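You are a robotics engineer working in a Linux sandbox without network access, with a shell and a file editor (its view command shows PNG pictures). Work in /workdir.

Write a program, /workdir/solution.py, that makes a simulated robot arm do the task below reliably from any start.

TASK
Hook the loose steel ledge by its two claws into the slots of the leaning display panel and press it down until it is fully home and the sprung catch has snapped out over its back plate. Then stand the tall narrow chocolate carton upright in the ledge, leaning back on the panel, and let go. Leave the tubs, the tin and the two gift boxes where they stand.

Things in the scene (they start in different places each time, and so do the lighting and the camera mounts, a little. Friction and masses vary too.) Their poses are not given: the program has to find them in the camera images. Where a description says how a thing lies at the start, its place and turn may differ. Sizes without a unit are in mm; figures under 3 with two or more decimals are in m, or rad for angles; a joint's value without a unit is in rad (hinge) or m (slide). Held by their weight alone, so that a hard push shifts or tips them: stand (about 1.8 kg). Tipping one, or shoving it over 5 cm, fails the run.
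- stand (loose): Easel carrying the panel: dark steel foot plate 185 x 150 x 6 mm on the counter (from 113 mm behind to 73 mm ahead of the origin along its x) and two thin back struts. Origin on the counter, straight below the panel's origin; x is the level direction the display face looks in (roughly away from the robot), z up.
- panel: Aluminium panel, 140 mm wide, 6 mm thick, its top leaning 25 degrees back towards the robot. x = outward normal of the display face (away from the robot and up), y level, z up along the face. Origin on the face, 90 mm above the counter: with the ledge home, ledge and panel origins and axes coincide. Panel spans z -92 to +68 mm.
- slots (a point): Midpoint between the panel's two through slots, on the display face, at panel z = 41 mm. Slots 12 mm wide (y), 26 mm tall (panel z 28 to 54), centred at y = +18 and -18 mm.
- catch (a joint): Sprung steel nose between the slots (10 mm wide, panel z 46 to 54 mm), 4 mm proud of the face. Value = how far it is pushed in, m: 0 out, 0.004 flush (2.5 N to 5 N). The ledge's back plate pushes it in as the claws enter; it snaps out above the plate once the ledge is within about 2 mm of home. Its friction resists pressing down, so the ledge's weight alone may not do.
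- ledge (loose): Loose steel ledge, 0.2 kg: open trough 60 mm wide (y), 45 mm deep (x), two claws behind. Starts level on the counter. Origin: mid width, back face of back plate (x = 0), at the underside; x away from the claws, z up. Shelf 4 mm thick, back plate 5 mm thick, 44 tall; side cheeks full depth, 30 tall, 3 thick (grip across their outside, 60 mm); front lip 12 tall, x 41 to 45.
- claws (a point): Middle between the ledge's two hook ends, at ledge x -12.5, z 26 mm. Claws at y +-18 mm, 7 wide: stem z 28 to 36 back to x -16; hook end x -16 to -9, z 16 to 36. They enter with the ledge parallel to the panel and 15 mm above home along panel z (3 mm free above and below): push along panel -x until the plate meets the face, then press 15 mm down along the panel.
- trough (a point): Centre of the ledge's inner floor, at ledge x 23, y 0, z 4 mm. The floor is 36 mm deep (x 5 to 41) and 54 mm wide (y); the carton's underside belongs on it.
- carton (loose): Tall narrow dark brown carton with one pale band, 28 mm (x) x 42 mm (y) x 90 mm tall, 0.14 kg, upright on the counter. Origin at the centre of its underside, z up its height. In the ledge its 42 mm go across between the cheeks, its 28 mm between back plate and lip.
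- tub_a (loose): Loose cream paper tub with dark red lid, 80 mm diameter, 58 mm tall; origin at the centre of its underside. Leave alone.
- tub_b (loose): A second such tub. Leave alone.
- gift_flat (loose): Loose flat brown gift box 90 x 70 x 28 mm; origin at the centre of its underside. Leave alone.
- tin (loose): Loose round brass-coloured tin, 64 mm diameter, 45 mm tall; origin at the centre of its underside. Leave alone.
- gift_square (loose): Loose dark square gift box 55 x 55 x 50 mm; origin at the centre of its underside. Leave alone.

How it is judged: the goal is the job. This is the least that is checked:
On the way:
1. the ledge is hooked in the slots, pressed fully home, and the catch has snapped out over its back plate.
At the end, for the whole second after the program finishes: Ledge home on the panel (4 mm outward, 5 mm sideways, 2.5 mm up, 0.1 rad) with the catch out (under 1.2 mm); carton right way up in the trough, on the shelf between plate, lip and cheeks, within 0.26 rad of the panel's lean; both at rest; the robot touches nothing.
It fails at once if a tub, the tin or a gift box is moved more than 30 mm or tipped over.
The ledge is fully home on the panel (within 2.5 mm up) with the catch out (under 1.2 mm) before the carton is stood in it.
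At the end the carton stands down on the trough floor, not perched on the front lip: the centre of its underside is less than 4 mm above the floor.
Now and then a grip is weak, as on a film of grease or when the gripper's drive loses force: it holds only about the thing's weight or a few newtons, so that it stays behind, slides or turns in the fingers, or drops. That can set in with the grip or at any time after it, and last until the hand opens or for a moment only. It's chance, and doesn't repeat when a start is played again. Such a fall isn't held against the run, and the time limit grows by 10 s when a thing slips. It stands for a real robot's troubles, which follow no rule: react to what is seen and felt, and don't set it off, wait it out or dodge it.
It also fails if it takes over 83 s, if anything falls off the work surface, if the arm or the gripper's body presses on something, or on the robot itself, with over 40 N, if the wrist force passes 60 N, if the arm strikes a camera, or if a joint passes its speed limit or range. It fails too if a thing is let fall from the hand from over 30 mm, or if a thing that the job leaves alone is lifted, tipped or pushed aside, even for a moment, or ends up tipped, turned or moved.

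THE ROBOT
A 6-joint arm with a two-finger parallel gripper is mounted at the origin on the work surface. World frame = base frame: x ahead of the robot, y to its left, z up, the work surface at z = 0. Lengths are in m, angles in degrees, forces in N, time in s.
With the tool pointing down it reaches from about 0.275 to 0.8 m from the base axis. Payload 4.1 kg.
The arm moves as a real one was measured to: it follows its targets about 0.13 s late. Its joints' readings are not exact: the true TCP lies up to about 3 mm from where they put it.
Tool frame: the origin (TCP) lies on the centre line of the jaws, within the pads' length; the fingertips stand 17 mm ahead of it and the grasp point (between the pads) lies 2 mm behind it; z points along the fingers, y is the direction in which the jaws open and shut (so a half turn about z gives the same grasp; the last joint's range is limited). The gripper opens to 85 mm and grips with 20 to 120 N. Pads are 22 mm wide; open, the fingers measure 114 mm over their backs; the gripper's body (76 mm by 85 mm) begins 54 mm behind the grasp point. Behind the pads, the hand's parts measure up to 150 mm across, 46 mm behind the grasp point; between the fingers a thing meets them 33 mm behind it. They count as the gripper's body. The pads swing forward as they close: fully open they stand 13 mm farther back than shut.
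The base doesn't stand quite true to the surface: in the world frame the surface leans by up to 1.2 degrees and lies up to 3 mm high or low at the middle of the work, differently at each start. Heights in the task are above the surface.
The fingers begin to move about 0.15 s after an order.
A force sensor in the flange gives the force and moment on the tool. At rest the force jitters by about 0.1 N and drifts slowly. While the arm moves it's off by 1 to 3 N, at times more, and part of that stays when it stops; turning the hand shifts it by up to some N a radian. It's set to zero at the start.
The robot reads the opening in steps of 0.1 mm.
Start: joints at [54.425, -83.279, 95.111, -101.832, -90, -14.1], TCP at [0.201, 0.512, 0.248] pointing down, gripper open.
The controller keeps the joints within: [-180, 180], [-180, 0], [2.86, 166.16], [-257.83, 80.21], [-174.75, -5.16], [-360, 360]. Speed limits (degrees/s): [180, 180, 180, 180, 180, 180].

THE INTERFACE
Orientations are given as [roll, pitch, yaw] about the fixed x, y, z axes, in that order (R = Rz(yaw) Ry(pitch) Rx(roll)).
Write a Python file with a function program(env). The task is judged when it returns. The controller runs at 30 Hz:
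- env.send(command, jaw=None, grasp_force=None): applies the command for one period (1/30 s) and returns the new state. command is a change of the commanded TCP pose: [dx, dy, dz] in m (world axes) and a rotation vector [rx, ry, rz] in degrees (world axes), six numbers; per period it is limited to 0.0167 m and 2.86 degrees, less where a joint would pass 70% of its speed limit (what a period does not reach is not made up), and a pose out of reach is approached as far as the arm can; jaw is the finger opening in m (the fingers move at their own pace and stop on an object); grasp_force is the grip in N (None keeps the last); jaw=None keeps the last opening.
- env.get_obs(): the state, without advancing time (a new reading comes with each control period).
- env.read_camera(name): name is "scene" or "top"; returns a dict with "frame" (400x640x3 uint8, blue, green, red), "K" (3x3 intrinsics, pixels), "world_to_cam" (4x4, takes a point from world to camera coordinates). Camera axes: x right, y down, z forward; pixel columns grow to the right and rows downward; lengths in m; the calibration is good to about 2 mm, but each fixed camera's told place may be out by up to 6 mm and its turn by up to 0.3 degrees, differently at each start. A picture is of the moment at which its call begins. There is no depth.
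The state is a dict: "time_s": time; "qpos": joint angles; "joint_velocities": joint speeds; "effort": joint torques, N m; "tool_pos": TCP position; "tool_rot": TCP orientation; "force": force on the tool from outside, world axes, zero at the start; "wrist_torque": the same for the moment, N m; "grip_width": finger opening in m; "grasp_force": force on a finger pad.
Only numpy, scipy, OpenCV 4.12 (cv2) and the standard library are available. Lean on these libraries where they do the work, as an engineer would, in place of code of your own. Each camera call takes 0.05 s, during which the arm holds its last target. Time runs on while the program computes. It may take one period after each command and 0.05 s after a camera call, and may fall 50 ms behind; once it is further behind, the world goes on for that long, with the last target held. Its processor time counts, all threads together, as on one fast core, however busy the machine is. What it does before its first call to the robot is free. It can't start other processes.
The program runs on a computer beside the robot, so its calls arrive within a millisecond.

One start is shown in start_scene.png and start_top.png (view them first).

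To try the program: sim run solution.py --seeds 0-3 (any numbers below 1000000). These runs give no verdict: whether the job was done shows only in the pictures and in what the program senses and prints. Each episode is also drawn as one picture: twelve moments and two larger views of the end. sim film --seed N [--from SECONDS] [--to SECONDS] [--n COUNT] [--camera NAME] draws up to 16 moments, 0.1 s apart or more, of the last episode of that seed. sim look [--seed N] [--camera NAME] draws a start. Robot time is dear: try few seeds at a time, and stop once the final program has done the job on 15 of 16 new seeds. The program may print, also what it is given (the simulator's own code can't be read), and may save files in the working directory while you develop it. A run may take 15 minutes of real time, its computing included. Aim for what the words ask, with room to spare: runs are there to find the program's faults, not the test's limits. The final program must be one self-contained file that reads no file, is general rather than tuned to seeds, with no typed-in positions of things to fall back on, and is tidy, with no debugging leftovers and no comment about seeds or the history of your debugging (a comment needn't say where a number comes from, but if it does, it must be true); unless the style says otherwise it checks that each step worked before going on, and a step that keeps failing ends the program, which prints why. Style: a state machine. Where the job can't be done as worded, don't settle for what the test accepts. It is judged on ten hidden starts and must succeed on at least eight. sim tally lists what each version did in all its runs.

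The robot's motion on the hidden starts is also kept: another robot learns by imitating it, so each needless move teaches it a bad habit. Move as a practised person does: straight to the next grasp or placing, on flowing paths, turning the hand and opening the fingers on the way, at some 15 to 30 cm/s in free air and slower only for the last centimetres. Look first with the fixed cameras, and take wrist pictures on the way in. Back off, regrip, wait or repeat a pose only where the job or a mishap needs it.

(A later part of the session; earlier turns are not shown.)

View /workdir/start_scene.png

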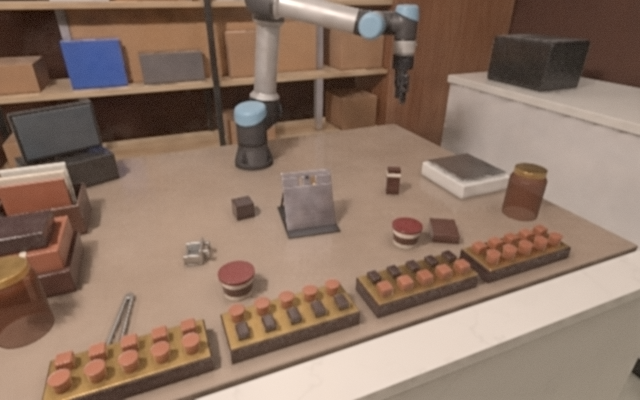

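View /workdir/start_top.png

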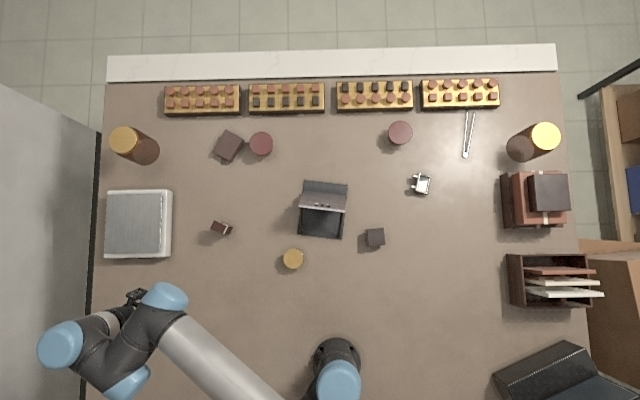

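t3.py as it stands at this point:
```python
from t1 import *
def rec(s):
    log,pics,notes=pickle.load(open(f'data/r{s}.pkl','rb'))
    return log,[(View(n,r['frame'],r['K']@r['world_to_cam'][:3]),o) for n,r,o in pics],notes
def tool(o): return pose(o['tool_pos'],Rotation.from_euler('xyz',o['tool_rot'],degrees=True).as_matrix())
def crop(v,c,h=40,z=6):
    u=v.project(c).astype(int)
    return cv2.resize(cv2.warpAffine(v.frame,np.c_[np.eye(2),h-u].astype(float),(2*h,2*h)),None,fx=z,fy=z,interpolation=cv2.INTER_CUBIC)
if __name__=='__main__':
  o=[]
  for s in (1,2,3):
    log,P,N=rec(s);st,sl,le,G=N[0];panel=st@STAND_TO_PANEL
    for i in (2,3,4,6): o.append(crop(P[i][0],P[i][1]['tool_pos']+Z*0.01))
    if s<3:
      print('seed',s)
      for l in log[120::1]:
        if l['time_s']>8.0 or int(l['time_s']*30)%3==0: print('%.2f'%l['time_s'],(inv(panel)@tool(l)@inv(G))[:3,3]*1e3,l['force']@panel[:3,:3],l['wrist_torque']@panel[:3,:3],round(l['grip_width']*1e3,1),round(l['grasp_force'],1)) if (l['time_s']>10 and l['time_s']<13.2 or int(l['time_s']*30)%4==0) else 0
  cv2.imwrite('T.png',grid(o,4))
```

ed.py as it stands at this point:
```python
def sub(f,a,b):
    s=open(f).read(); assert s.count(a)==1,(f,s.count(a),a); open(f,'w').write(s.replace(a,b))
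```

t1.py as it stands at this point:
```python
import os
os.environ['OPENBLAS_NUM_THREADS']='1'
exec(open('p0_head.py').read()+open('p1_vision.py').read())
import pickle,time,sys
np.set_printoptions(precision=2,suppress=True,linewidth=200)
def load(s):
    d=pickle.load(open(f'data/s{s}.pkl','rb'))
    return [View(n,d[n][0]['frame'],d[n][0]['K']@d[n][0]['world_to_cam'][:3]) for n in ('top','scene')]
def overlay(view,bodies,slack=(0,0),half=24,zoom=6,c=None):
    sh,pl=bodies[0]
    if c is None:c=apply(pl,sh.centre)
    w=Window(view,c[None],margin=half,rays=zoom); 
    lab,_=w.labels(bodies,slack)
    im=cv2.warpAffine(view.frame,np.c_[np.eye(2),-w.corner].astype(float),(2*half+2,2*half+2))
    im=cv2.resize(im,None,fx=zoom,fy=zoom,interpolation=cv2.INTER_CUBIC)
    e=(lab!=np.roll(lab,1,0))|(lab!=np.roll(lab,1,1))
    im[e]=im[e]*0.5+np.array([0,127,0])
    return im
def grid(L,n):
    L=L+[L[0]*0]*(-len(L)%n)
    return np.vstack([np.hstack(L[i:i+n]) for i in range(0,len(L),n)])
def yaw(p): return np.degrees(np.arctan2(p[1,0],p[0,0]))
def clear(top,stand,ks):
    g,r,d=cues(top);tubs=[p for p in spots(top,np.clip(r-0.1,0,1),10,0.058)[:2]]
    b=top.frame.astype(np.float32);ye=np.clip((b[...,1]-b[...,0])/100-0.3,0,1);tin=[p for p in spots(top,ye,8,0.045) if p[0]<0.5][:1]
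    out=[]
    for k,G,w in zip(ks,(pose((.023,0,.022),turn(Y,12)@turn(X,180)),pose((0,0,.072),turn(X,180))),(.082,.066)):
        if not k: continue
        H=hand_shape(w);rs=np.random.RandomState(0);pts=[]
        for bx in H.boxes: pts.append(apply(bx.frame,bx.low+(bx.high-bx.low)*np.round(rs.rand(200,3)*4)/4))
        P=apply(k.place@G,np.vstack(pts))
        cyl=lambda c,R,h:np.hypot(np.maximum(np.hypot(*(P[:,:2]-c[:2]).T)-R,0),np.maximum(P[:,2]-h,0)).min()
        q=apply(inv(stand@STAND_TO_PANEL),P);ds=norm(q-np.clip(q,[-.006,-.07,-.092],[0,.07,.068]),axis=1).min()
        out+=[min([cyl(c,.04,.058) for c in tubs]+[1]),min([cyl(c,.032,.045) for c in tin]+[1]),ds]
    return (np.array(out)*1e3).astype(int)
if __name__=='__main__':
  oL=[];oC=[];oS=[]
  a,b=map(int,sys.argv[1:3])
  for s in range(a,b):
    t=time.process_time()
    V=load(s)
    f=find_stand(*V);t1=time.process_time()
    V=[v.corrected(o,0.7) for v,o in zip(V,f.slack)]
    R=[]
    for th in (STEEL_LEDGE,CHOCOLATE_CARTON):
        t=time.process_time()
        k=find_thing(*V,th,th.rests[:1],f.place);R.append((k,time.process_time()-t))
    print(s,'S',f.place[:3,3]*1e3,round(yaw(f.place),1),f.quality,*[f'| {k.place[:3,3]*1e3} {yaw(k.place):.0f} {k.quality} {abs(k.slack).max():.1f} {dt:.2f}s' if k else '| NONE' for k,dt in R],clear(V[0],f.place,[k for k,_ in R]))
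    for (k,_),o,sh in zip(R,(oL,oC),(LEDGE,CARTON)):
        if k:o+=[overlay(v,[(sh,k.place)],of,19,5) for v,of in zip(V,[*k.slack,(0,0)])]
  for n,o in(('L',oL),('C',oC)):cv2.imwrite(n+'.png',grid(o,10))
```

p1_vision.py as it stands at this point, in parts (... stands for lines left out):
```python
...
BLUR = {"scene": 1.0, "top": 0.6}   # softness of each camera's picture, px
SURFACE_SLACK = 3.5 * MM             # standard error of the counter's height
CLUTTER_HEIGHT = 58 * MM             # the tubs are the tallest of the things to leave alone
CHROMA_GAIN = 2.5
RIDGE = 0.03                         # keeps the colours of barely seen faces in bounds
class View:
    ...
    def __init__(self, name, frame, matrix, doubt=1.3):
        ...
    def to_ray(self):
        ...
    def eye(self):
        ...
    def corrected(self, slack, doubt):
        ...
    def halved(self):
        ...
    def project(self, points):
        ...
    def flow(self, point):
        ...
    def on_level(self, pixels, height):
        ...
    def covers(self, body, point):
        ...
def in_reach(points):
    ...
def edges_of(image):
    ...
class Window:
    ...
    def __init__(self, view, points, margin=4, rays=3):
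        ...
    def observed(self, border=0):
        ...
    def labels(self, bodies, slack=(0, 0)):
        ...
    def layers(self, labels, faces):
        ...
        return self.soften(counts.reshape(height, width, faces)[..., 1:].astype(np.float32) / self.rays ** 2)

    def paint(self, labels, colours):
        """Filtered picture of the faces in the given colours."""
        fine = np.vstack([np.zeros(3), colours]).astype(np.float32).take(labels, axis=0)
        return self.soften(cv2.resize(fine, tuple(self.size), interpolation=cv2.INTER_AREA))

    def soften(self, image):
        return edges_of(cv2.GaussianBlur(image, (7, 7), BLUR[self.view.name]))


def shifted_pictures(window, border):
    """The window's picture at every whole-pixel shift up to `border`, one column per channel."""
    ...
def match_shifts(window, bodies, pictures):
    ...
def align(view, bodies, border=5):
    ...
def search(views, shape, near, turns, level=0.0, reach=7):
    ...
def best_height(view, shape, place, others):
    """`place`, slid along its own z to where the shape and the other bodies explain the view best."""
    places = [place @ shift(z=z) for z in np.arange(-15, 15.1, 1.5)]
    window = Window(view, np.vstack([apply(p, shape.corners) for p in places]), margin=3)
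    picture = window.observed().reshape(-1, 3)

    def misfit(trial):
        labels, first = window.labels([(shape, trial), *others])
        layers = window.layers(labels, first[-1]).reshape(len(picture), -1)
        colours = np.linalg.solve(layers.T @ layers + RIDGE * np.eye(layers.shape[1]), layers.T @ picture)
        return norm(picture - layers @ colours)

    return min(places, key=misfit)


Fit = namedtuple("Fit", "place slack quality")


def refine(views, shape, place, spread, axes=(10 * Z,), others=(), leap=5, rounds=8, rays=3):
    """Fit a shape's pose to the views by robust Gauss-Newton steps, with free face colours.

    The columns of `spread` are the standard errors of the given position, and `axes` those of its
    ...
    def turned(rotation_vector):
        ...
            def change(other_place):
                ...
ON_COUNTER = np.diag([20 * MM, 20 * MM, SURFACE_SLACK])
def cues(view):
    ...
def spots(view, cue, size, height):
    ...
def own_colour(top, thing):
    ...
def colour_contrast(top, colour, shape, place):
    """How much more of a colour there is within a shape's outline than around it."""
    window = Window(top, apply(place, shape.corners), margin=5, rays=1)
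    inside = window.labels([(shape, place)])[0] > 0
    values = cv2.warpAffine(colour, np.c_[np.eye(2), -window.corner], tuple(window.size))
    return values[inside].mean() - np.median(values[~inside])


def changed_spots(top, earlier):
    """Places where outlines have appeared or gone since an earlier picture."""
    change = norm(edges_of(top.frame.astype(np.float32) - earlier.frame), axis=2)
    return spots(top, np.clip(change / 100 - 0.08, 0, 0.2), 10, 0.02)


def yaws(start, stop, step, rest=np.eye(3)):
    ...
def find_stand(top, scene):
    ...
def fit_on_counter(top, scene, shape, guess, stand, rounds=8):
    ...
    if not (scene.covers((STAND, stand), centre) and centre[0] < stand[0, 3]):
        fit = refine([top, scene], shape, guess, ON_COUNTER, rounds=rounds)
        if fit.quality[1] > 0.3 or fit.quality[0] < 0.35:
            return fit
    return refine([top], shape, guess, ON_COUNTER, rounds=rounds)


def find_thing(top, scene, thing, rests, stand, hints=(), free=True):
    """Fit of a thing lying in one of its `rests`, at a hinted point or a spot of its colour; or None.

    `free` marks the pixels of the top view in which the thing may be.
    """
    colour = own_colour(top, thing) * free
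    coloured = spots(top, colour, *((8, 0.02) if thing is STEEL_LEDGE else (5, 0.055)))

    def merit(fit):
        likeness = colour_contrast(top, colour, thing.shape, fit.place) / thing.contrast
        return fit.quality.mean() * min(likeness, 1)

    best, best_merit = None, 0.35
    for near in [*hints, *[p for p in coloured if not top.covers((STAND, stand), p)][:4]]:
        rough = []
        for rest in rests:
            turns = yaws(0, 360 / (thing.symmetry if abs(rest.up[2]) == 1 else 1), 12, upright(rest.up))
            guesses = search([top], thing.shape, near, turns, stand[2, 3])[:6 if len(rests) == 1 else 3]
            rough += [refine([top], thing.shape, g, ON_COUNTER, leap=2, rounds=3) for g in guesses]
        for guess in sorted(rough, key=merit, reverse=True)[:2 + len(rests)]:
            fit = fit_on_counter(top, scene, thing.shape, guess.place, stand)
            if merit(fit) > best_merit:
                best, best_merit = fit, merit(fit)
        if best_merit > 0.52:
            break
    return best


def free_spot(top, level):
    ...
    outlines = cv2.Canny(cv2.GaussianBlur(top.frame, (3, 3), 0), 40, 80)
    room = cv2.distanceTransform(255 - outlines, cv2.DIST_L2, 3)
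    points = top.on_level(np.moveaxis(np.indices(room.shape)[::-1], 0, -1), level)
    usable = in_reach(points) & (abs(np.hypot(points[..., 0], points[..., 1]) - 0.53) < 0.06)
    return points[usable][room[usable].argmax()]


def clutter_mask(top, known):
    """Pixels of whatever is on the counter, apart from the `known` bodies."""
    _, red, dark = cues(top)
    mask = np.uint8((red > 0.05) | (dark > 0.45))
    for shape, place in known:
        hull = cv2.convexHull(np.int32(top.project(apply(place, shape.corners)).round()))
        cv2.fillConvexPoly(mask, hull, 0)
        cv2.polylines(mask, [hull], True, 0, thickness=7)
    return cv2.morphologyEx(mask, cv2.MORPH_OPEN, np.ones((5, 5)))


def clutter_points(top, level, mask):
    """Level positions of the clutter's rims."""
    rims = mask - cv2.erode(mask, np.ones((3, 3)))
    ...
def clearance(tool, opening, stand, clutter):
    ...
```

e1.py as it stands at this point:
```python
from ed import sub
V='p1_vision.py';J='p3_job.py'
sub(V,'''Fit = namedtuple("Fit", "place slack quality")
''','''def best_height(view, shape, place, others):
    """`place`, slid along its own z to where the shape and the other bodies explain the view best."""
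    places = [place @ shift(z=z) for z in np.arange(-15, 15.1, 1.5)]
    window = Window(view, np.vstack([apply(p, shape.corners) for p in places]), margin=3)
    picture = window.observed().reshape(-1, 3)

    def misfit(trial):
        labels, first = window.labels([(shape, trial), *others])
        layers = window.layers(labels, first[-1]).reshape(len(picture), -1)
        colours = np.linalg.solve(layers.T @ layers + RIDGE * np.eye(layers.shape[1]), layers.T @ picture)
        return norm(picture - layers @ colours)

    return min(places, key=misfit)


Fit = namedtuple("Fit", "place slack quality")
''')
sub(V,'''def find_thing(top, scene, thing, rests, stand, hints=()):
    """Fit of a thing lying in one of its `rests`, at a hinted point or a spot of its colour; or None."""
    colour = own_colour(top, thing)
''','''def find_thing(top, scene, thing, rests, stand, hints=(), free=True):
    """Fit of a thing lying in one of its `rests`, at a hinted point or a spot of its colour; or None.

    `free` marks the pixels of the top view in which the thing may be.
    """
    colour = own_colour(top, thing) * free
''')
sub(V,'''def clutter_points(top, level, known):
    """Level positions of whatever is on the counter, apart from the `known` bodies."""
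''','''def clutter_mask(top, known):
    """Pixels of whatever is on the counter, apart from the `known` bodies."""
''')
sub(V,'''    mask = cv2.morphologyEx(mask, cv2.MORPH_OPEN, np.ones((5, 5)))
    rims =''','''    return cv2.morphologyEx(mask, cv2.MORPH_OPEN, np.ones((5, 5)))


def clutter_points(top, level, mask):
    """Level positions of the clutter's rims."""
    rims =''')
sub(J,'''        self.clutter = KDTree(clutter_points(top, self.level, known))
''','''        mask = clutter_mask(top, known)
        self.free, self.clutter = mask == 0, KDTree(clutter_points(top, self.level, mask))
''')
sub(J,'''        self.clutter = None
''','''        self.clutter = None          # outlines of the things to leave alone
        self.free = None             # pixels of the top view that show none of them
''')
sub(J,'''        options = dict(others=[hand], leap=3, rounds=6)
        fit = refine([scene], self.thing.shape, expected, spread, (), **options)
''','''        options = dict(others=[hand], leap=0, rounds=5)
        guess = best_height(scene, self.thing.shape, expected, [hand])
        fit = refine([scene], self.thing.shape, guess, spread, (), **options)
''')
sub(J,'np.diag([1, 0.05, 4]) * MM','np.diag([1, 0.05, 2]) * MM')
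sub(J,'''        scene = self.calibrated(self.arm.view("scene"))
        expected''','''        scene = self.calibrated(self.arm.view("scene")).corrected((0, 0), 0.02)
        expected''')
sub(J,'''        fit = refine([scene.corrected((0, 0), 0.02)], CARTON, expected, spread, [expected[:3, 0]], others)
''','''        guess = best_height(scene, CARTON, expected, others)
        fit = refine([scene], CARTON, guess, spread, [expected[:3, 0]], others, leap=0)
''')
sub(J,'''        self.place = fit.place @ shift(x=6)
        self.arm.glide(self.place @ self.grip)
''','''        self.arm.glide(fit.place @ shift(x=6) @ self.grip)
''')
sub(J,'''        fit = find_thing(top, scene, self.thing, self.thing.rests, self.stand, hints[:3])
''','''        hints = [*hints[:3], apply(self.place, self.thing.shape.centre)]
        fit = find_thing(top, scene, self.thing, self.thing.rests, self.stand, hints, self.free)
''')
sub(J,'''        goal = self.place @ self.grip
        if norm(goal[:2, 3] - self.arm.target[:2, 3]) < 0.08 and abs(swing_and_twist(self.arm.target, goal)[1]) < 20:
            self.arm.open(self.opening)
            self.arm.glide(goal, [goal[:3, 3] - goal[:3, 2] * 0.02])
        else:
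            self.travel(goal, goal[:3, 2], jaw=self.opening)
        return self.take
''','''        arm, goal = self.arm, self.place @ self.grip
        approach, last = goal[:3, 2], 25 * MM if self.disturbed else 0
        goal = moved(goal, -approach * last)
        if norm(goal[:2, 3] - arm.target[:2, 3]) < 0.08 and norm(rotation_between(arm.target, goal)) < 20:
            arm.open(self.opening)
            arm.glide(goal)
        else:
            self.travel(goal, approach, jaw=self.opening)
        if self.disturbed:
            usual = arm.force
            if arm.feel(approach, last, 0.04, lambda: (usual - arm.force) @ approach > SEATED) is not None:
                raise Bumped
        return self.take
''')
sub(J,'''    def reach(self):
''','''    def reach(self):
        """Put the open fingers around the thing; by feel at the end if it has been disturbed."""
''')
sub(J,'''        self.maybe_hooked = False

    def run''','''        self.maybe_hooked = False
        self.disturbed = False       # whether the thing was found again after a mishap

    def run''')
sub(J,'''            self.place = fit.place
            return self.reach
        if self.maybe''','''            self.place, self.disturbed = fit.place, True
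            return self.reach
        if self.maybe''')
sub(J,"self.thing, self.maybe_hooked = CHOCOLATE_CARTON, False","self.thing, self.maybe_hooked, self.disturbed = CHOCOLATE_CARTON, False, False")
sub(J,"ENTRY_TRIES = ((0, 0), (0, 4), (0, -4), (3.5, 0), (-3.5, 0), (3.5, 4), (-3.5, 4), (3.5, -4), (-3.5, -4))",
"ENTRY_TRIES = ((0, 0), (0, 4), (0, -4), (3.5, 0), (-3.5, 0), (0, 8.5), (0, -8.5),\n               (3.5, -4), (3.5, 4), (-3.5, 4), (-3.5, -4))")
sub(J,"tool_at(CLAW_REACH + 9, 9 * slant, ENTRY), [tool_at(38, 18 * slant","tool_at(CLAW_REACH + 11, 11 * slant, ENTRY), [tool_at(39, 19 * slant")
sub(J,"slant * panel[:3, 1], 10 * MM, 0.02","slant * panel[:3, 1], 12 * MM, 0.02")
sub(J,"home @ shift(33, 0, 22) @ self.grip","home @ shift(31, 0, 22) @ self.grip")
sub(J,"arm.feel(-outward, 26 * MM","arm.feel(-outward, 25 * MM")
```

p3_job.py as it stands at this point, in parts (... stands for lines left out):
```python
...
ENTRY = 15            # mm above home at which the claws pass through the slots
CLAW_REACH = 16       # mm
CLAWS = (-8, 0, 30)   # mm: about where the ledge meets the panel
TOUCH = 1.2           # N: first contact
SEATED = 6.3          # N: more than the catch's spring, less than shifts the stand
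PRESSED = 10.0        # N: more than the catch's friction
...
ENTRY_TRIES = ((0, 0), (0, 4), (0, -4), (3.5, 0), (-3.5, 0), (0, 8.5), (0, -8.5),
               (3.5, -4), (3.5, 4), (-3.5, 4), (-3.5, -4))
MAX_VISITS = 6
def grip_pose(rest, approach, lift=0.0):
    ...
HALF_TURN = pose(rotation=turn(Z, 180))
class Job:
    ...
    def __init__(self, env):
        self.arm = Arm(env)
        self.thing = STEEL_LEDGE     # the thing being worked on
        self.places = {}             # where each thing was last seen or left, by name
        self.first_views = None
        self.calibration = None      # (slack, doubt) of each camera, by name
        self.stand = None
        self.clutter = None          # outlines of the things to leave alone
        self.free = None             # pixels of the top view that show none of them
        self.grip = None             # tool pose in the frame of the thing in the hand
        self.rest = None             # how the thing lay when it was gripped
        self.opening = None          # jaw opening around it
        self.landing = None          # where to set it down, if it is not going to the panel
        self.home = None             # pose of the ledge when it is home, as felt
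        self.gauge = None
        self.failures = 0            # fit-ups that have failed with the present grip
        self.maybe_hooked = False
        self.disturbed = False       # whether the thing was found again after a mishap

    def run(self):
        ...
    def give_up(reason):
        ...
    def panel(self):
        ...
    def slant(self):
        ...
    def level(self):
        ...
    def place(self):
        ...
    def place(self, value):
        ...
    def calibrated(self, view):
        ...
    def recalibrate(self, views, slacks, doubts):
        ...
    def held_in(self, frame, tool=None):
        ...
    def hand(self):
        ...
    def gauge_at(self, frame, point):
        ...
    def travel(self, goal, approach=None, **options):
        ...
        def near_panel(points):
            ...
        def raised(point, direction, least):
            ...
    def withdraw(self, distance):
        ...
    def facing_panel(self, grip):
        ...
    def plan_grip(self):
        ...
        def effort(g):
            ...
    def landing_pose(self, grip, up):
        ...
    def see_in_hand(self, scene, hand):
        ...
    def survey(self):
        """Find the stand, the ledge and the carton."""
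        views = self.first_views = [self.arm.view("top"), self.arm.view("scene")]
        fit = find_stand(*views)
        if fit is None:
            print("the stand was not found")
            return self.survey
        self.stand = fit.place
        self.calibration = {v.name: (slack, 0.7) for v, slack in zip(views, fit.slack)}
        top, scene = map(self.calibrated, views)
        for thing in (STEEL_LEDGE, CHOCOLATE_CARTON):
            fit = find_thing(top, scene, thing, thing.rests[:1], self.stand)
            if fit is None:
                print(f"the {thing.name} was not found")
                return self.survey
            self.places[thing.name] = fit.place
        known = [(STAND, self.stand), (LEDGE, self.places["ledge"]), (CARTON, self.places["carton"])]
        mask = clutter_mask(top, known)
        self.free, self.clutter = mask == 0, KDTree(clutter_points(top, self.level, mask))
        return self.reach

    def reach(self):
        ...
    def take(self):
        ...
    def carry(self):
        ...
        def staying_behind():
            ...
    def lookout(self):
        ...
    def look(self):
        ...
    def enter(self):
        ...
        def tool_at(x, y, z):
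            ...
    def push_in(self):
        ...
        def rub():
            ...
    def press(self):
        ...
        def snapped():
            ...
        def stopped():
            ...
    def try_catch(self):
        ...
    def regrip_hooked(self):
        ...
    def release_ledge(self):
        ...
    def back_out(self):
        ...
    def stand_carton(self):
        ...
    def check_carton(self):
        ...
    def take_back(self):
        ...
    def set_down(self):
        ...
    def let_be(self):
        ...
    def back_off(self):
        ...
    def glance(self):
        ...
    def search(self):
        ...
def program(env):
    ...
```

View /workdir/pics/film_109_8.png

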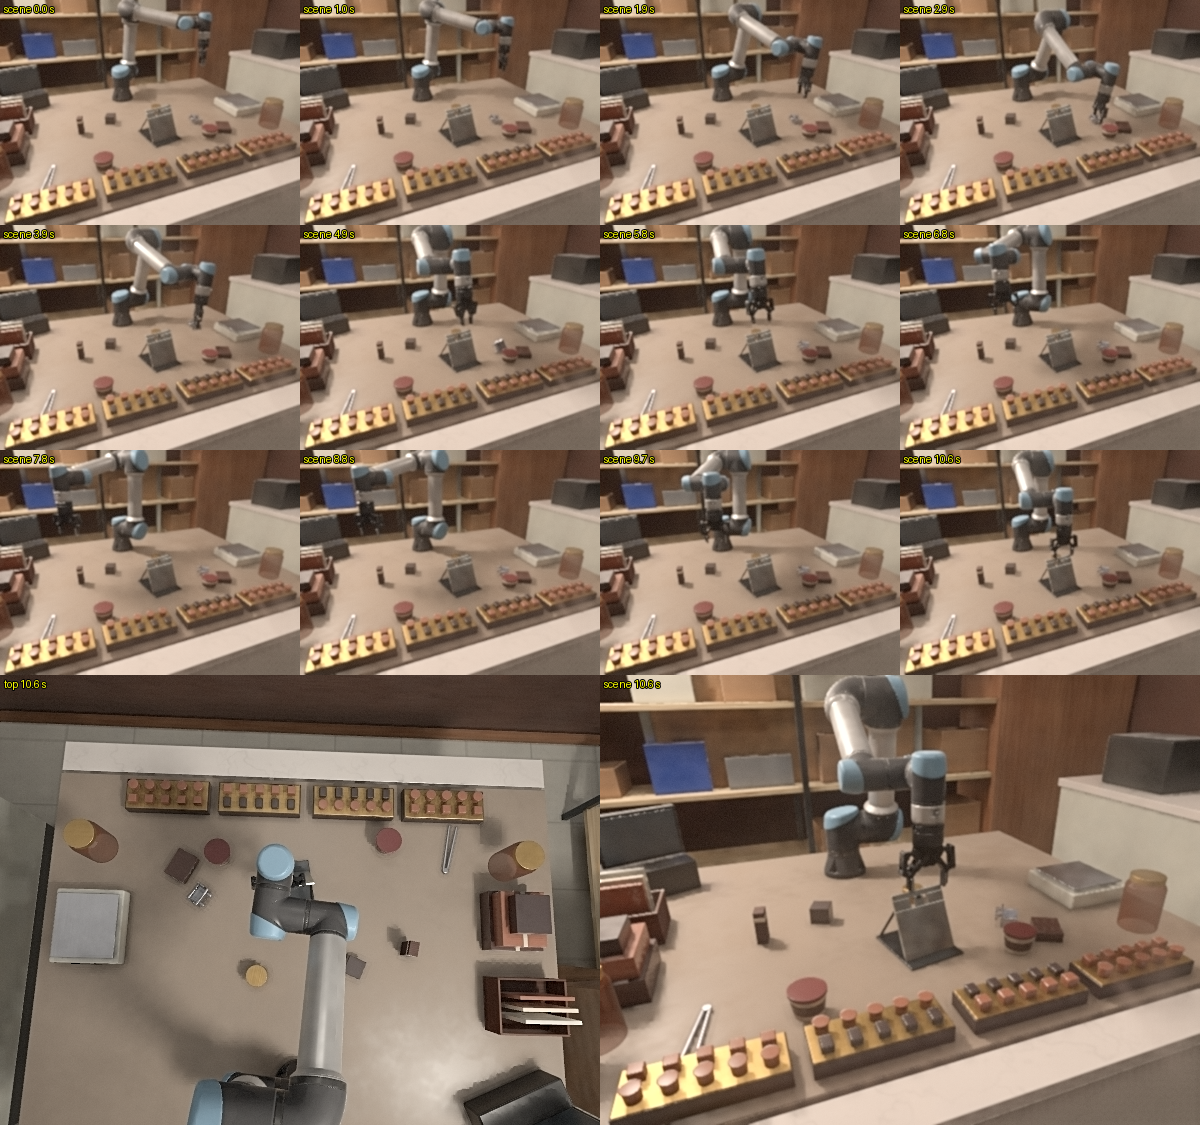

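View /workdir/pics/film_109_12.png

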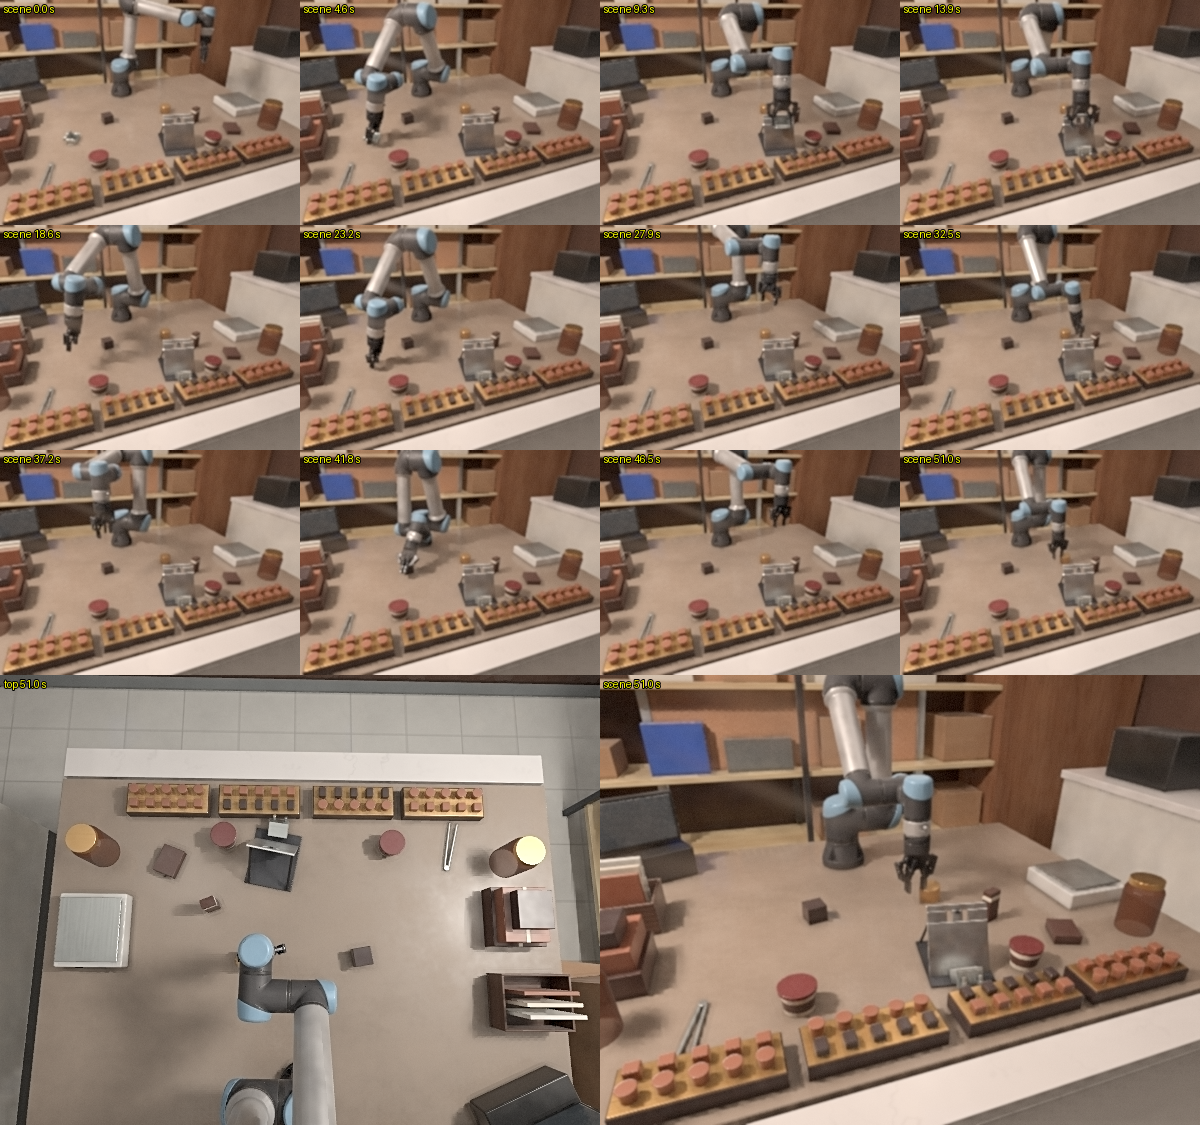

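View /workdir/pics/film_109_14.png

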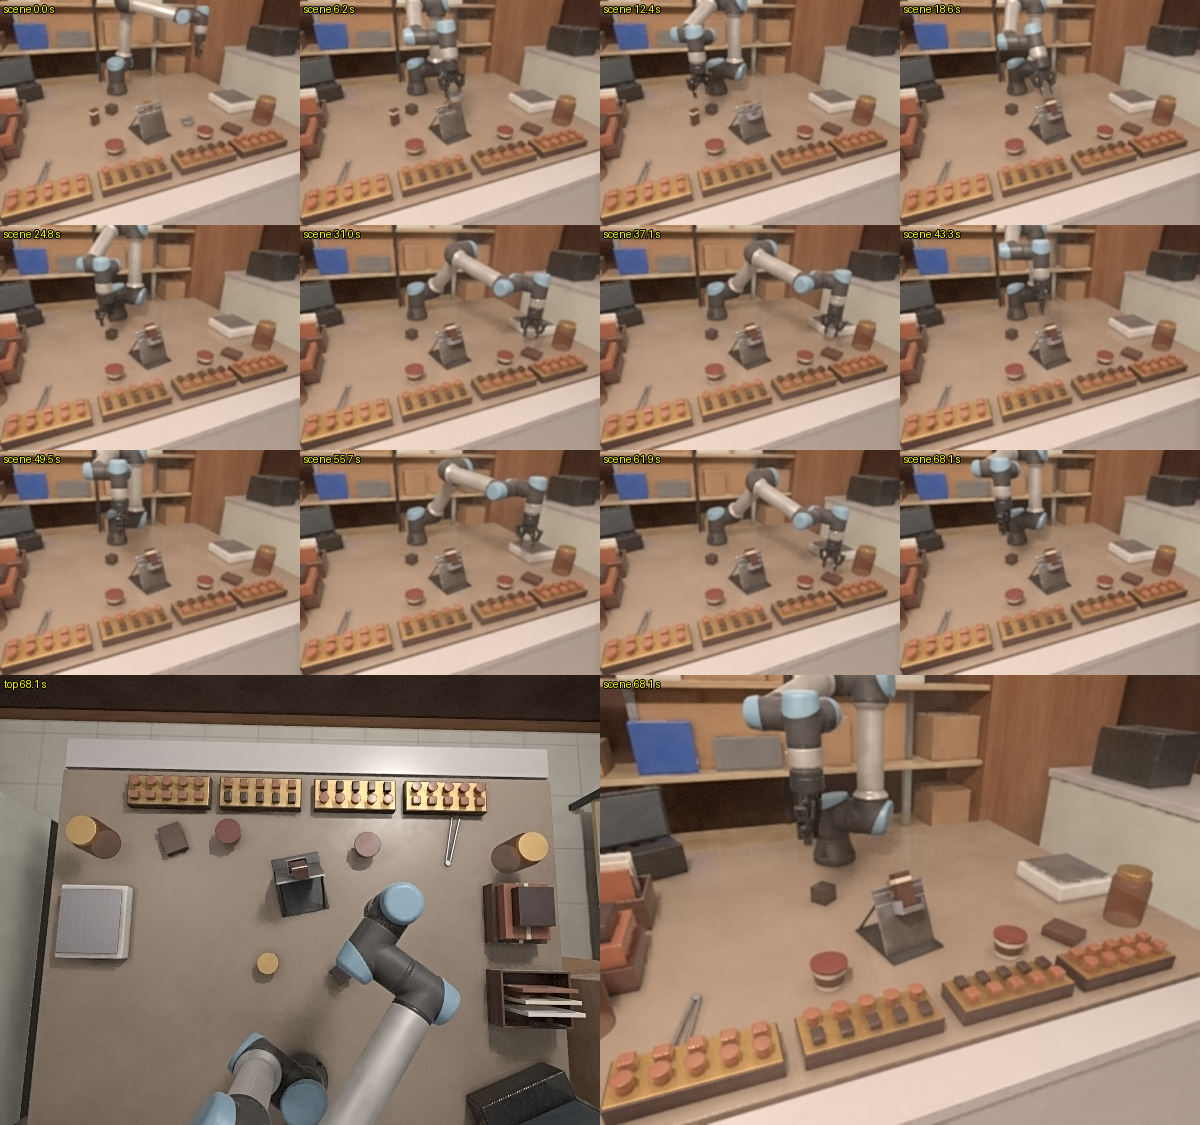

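```bash
cd /workdir; mkdir -p drops; for s in 8 9 12 14; do cp data/r$s.pkl drops/a$s.pkl; done; cat > t16.py <<'E'
from t3 import *
o=[]
for s in (8,9,12,14):
    log,P,N=rec(s)
    tops=[v for v,ob in P if v.name=='top']
    a,b=tops[0],tops[1]
    ch=norm(edges_of(b.frame.astype(np.float32)-a.frame),axis=2)
    r=np.s_[90:330,110:490]
    o+=[cv2.resize(x[r],None,fx=1.7,fy=1.7) for x in (a.frame,b.frame,np.uint8(np.clip(ch*5,0,255))[...,None].repeat(3,2))]
cv2.imwrite('T.png',grid(o,3))
E
python3 t16.py
```

View /workdir/T.png

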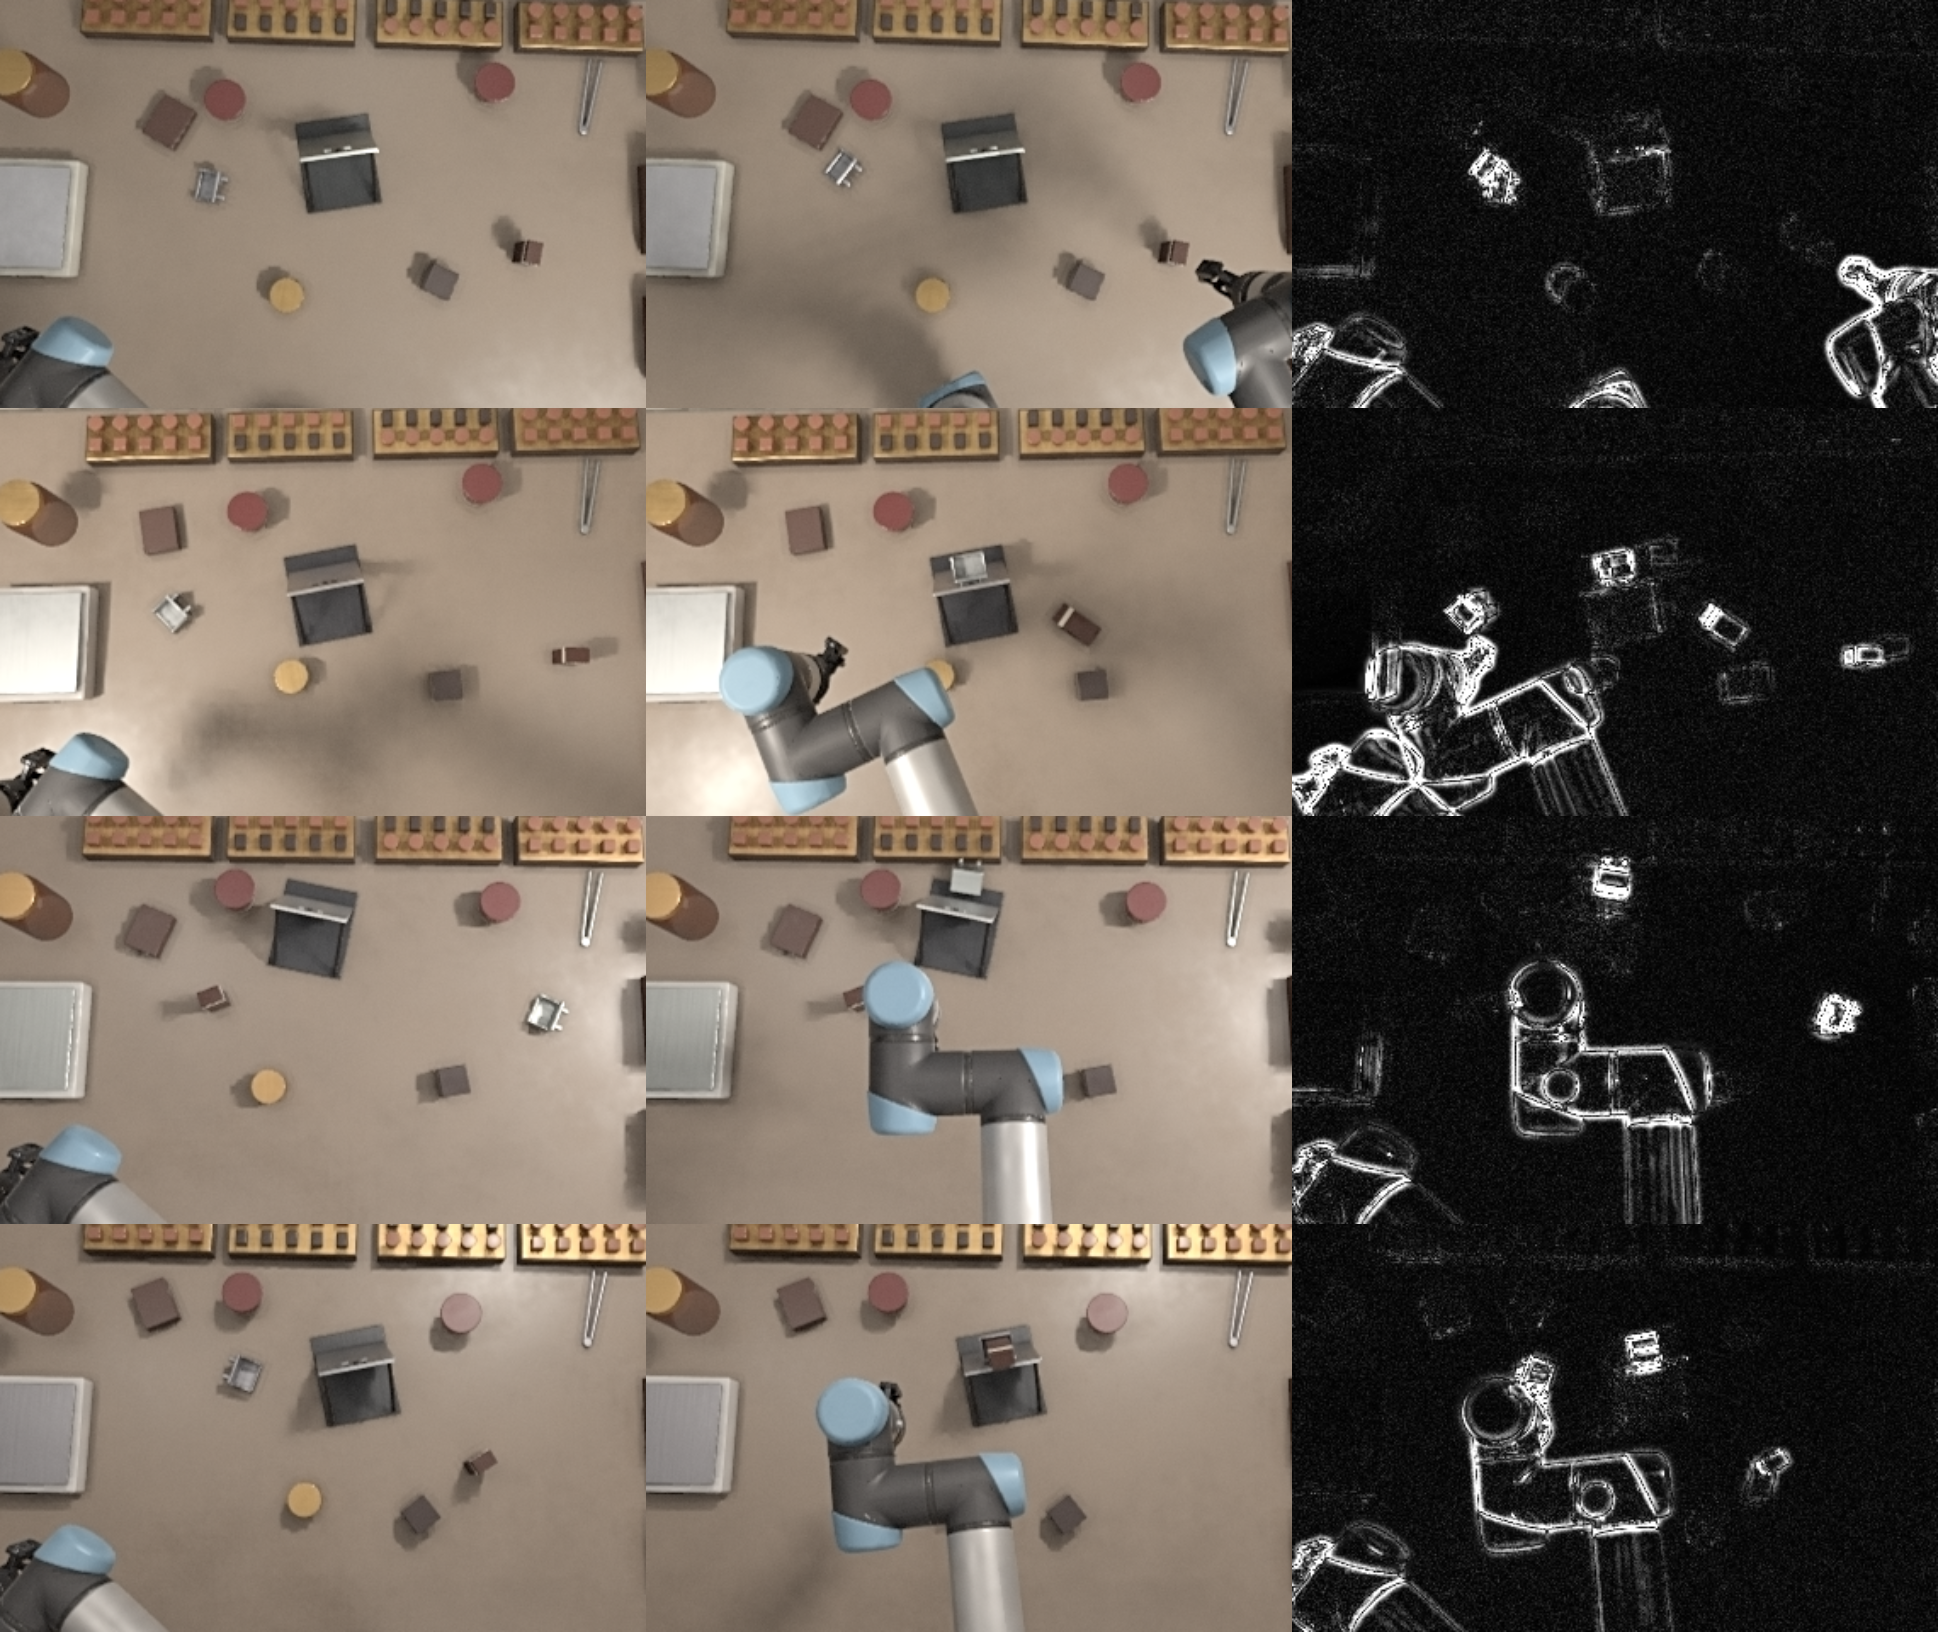

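```bash
cd /workdir; cat > e2.py <<'E'
from ed import sub
V='p1_vision.py';J='p3_job.py'
sub(V,'''    def soften(self, image):''','''    def misfit(self, bodies):
        """Squared error of each pixel when the bodies are drawn in the colours that suit the view best."""
        picture = self.observed().reshape(-1, 3)
        labels, first = self.labels(bodies)
        layers = self.layers(labels, first[-1]).reshape(len(picture), -1)
        colours = np.linalg.solve(layers.T @ layers + RIDGE * np.eye(layers.shape[1]), layers.T @ picture)
        return ((picture - layers @ colours) ** 2).sum(1)

    def soften(self, image):''')
s=open(V).read()
a=s.index("    picture = window.observed().reshape(-1, 3)\n\n    def misfit(trial)");b=s.index("Fit = namedtuple")
s=s[:a]+'''    return min(places, key=lambda trial: window.misfit([(shape, trial), *others]).sum())


def evidence(view, shape, place, others):
    """Share of the edges about a shape that it explains and the other bodies do not."""
    window = Window(view, apply(place, shape.corners), margin=2)
    return 1 - window.misfit([(shape, place), *others]).sum() / window.misfit(others).sum()


'''+s[b:]
a=s.index("def changed_spots");b=s.index("def yaws")
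s=s[:a]+'''def new_spots(top, earlier):
    """Places where outlines have appeared since an earlier picture, the clearest first."""
    now, before = (edges_of(view.frame.astype(np.float32)) for view in (top, earlier))
    new = np.minimum(norm(now - before, axis=2), norm(now, axis=2))
    return spots(top, np.clip(new / 100 - 0.12, 0, 0.3), 9, 0.02)


'''+s[b:]
a=s.index("def find_thing");b=s.index("    def merit(fit)")
s=s[:a]+'''def find_thing(top, scene, thing, rests, stand, points=None):
    """Fit of a thing lying in one of its `rests` near one of the points (spots of its colour by default)."""
    colour = own_colour(top, thing)
    if points is None:
        points = spots(top, colour, *((8, 0.02) if thing is STEEL_LEDGE else (5, 0.055)))
        points = [p for p in points if not top.covers((STAND, stand), p)]

'''+s[b:]
s=s.replace("for near in [*hints, *[p for p in coloured if not top.covers((STAND, stand), p)][:4]]:","for near in points[:4]:")
s=s.replace('''def clutter_mask(top, known):
    """Pixels of whatever is on the counter, apart from the `known` bodies."""
''','''def clutter_points(top, level, known):
    """Level positions of whatever is on the counter, apart from the `known` bodies."""
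''').replace('''    return cv2.morphologyEx(mask, cv2.MORPH_OPEN, np.ones((5, 5)))


def clutter_points(top, level, mask):
    """Level positions of the clutter's rims."""
    rims =''','''    mask = cv2.morphologyEx(mask, cv2.MORPH_OPEN, np.ones((5, 5)))
    rims =''')
open(V,'w').write(s)
sub(J,'''        mask = clutter_mask(top, known)
        self.free, self.clutter = mask == 0, KDTree(clutter_points(top, self.level, mask))
''','''        self.clutter = KDTree(clutter_points(top, self.level, known))
''')
sub(J,'''        self.free = None             # pixels of the top view that show none of them
''','')
E
python3 e2.py; cat > t17.py <<'E'
from t3 import *
def ld(f):
    log,pics,notes=pickle.load(open(f,'rb'))
    return log,[(View(n,r['frame'],r['K']@r['world_to_cam'][:3]),o) for n,r,o in pics],notes
o=[]
for s,th in ((8,STEEL_LEDGE),(9,CHOCOLATE_CARTON),(12,STEEL_LEDGE)):
    log,P,N=ld(f'drops/a{s}.pkl')
    f=find_stand(P[0][0],P[1][0]);i=[i for i,(v,_) in enumerate(P) if v.name=='top'][1]
    V=[P[i+j][0].corrected(f.slack[j],0.7) for j in (0,1)]
    h=new_spots(V[0],P[0][0]);print(s,np.array(h)[:,:2].round(2).tolist())
    h=[p for p in h if p[0]>0.52 or s==9 and p[1]<-0.1]
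    t=time.process_time();k=find_thing(*V,th,th.rests,f.place,h);print(time.process_time()-t, k and (k.place[:3,3],k.place[2,:3],k.quality))
    if k:o+=[overlay(v,[(th.shape,k.place)],of,22,7) for v,of in zip(V,[*k.slack,(0,0)])]
cv2.imwrite('T.png',grid(o,6))
# evidence in checks
import glob
for fn in sorted(glob.glob('data/r*.pkl')):
    log,P,N=ld(fn)
    if not N or len(N[-1])!=4 or np.shape(N[-1][0])!=(3,4): continue
    m,e,f,st=N[-1];r=[]
    for v in (P[-1][0],P[-2][0]):
        v.matrix=m;oth=[(LEDGE,e@shift(-20,0,-4)),(STAND,st)];g=best_height(v,CARTON,e,oth)
        fit=refine([v.corrected((0,0),.02)],CARTON,g,e[:3,:3]@np.diag([.5,3,3])*MM,[e[:3,0]],oth,leap=0)
        r.append(((inv(e)@fit.place)[:3,3]*1e3,fit.quality,round(evidence(v,CARTON,fit.place,oth),2)))
    print(fn,r)
E
python3 t17.py
```

View /workdir/T.png

```text
8 [[0.56, 0.32], [0.37, -0.4], [0.37, -0.5], [0.17, -0.38], [0.15, -0.44], [0.29, -0.43], [0.25, -0.35], [0.22, -0.45], [0.6, -0.01], [0.59, 0.09], [0.49, 0.1]]
0.737088347 (array([0.53, 0.32, 0.03]), array([ 0., -1.,  0.]), array([0.67]))
9 [[0.49, -0.1], [0.35, 0.38], [0.44, 0.35], [0.3, 0.5], [0.23, 0.24], [0.28, 0.15], [0.59, 0.11], [0.22, 0.48], [0.37, 0.24], [0.44, 0.47], [0.2, 0.33], [0.19, 0.4], [0.38, 0.15], [0.37, 0.46], [0.33, -0.15], [0.29, 0.31], [0.46, -0.18], [0.49, 0.0]]
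0.2326321 (array([ 0.45, -0.16,  0.02]), array([1., 0., 0.]), array([0.87, 0.81]))
12 [[0.76, 0.1], [0.3, -0.04], [0.48, 0.27], [0.31, 0.07], [0.31, 0.15], [0.51, 0.16], [0.37, 0.27], [0.42, -0.03], [0.41, 0.27], [0.43, 0.07], [0.37, -0.06], [0.44, 0.15], [0.57, 0.17], [0.38, -0.1], [0.58, 0.28], [0.27, 0.24], [0.37, 0.09]]
0.6606294460000002 (array([ 0.77,  0.09, -0.  ]), array([0.71, 0.  , 0.71]), array([0.81]))
data/r1.pkl [(array([0.05, 3.24, 0.25]), array([0.76]), np.float64(0.49)), (array([ 0.08,  0.91, -0.46]), array([0.32]), np.float64(-0.3))]
data/r10.pkl [(array([0.01, 2.33, 0.64]), array([0.73]), np.float64(0.56)), (array([ 0.03,  5.69, -3.14]), array([0.49]), np.float64(0.0))]
data/r11.pkl [(array([-0.01, -3.28, -0.33]), array([0.77]), np.float64(0.54)), (array([ 0.01,  2.63, -2.15]), array([0.53]), np.float64(-0.12))]
data/r13.pkl [(array([0.01, 3.26, 0.57]), array([0.79]), np.float64(0.63)), (array([ 0.02,  1.72, -2.74]), array([0.53]), np.float64(-0.02))]
data/r4.pkl [(array([0.  , 1.73, 1.45]), array([0.8]), np.float64(0.64)), (array([ 0.02,  3.32, -2.13]), array([0.56]), np.float64(-0.01))]
data/r53.pkl [(array([ 0.06,  5.05, -1.29]), array([0.78]), np.float64(0.49)), (array([ 0.04,  1.82, -3.76]), array([0.37]), np.float64(-0.02))]
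data/r6.pkl [(array([0.01, 2.59, 0.35]), array([0.76]), np.float64(0.5)), (array([  0.03,   5.73, -13.56]), array([0.46]), np.float64(-0.32))]
data/r60.pkl [(array([0.04, 4.2 , 0.51]), array([0.82]), np.float64(0.53)), (array([ 0.07,  5.06, -2.77]), array([0.41]), np.float64(-0.17))]
data/r9.pkl [(array([-0.02, -0.29, -0.58]), array([0.56]), np.float64(0.29)), (array([-0.1 , -6.92, -3.52]), array([0.48]), np.float64(-0.21))]
```

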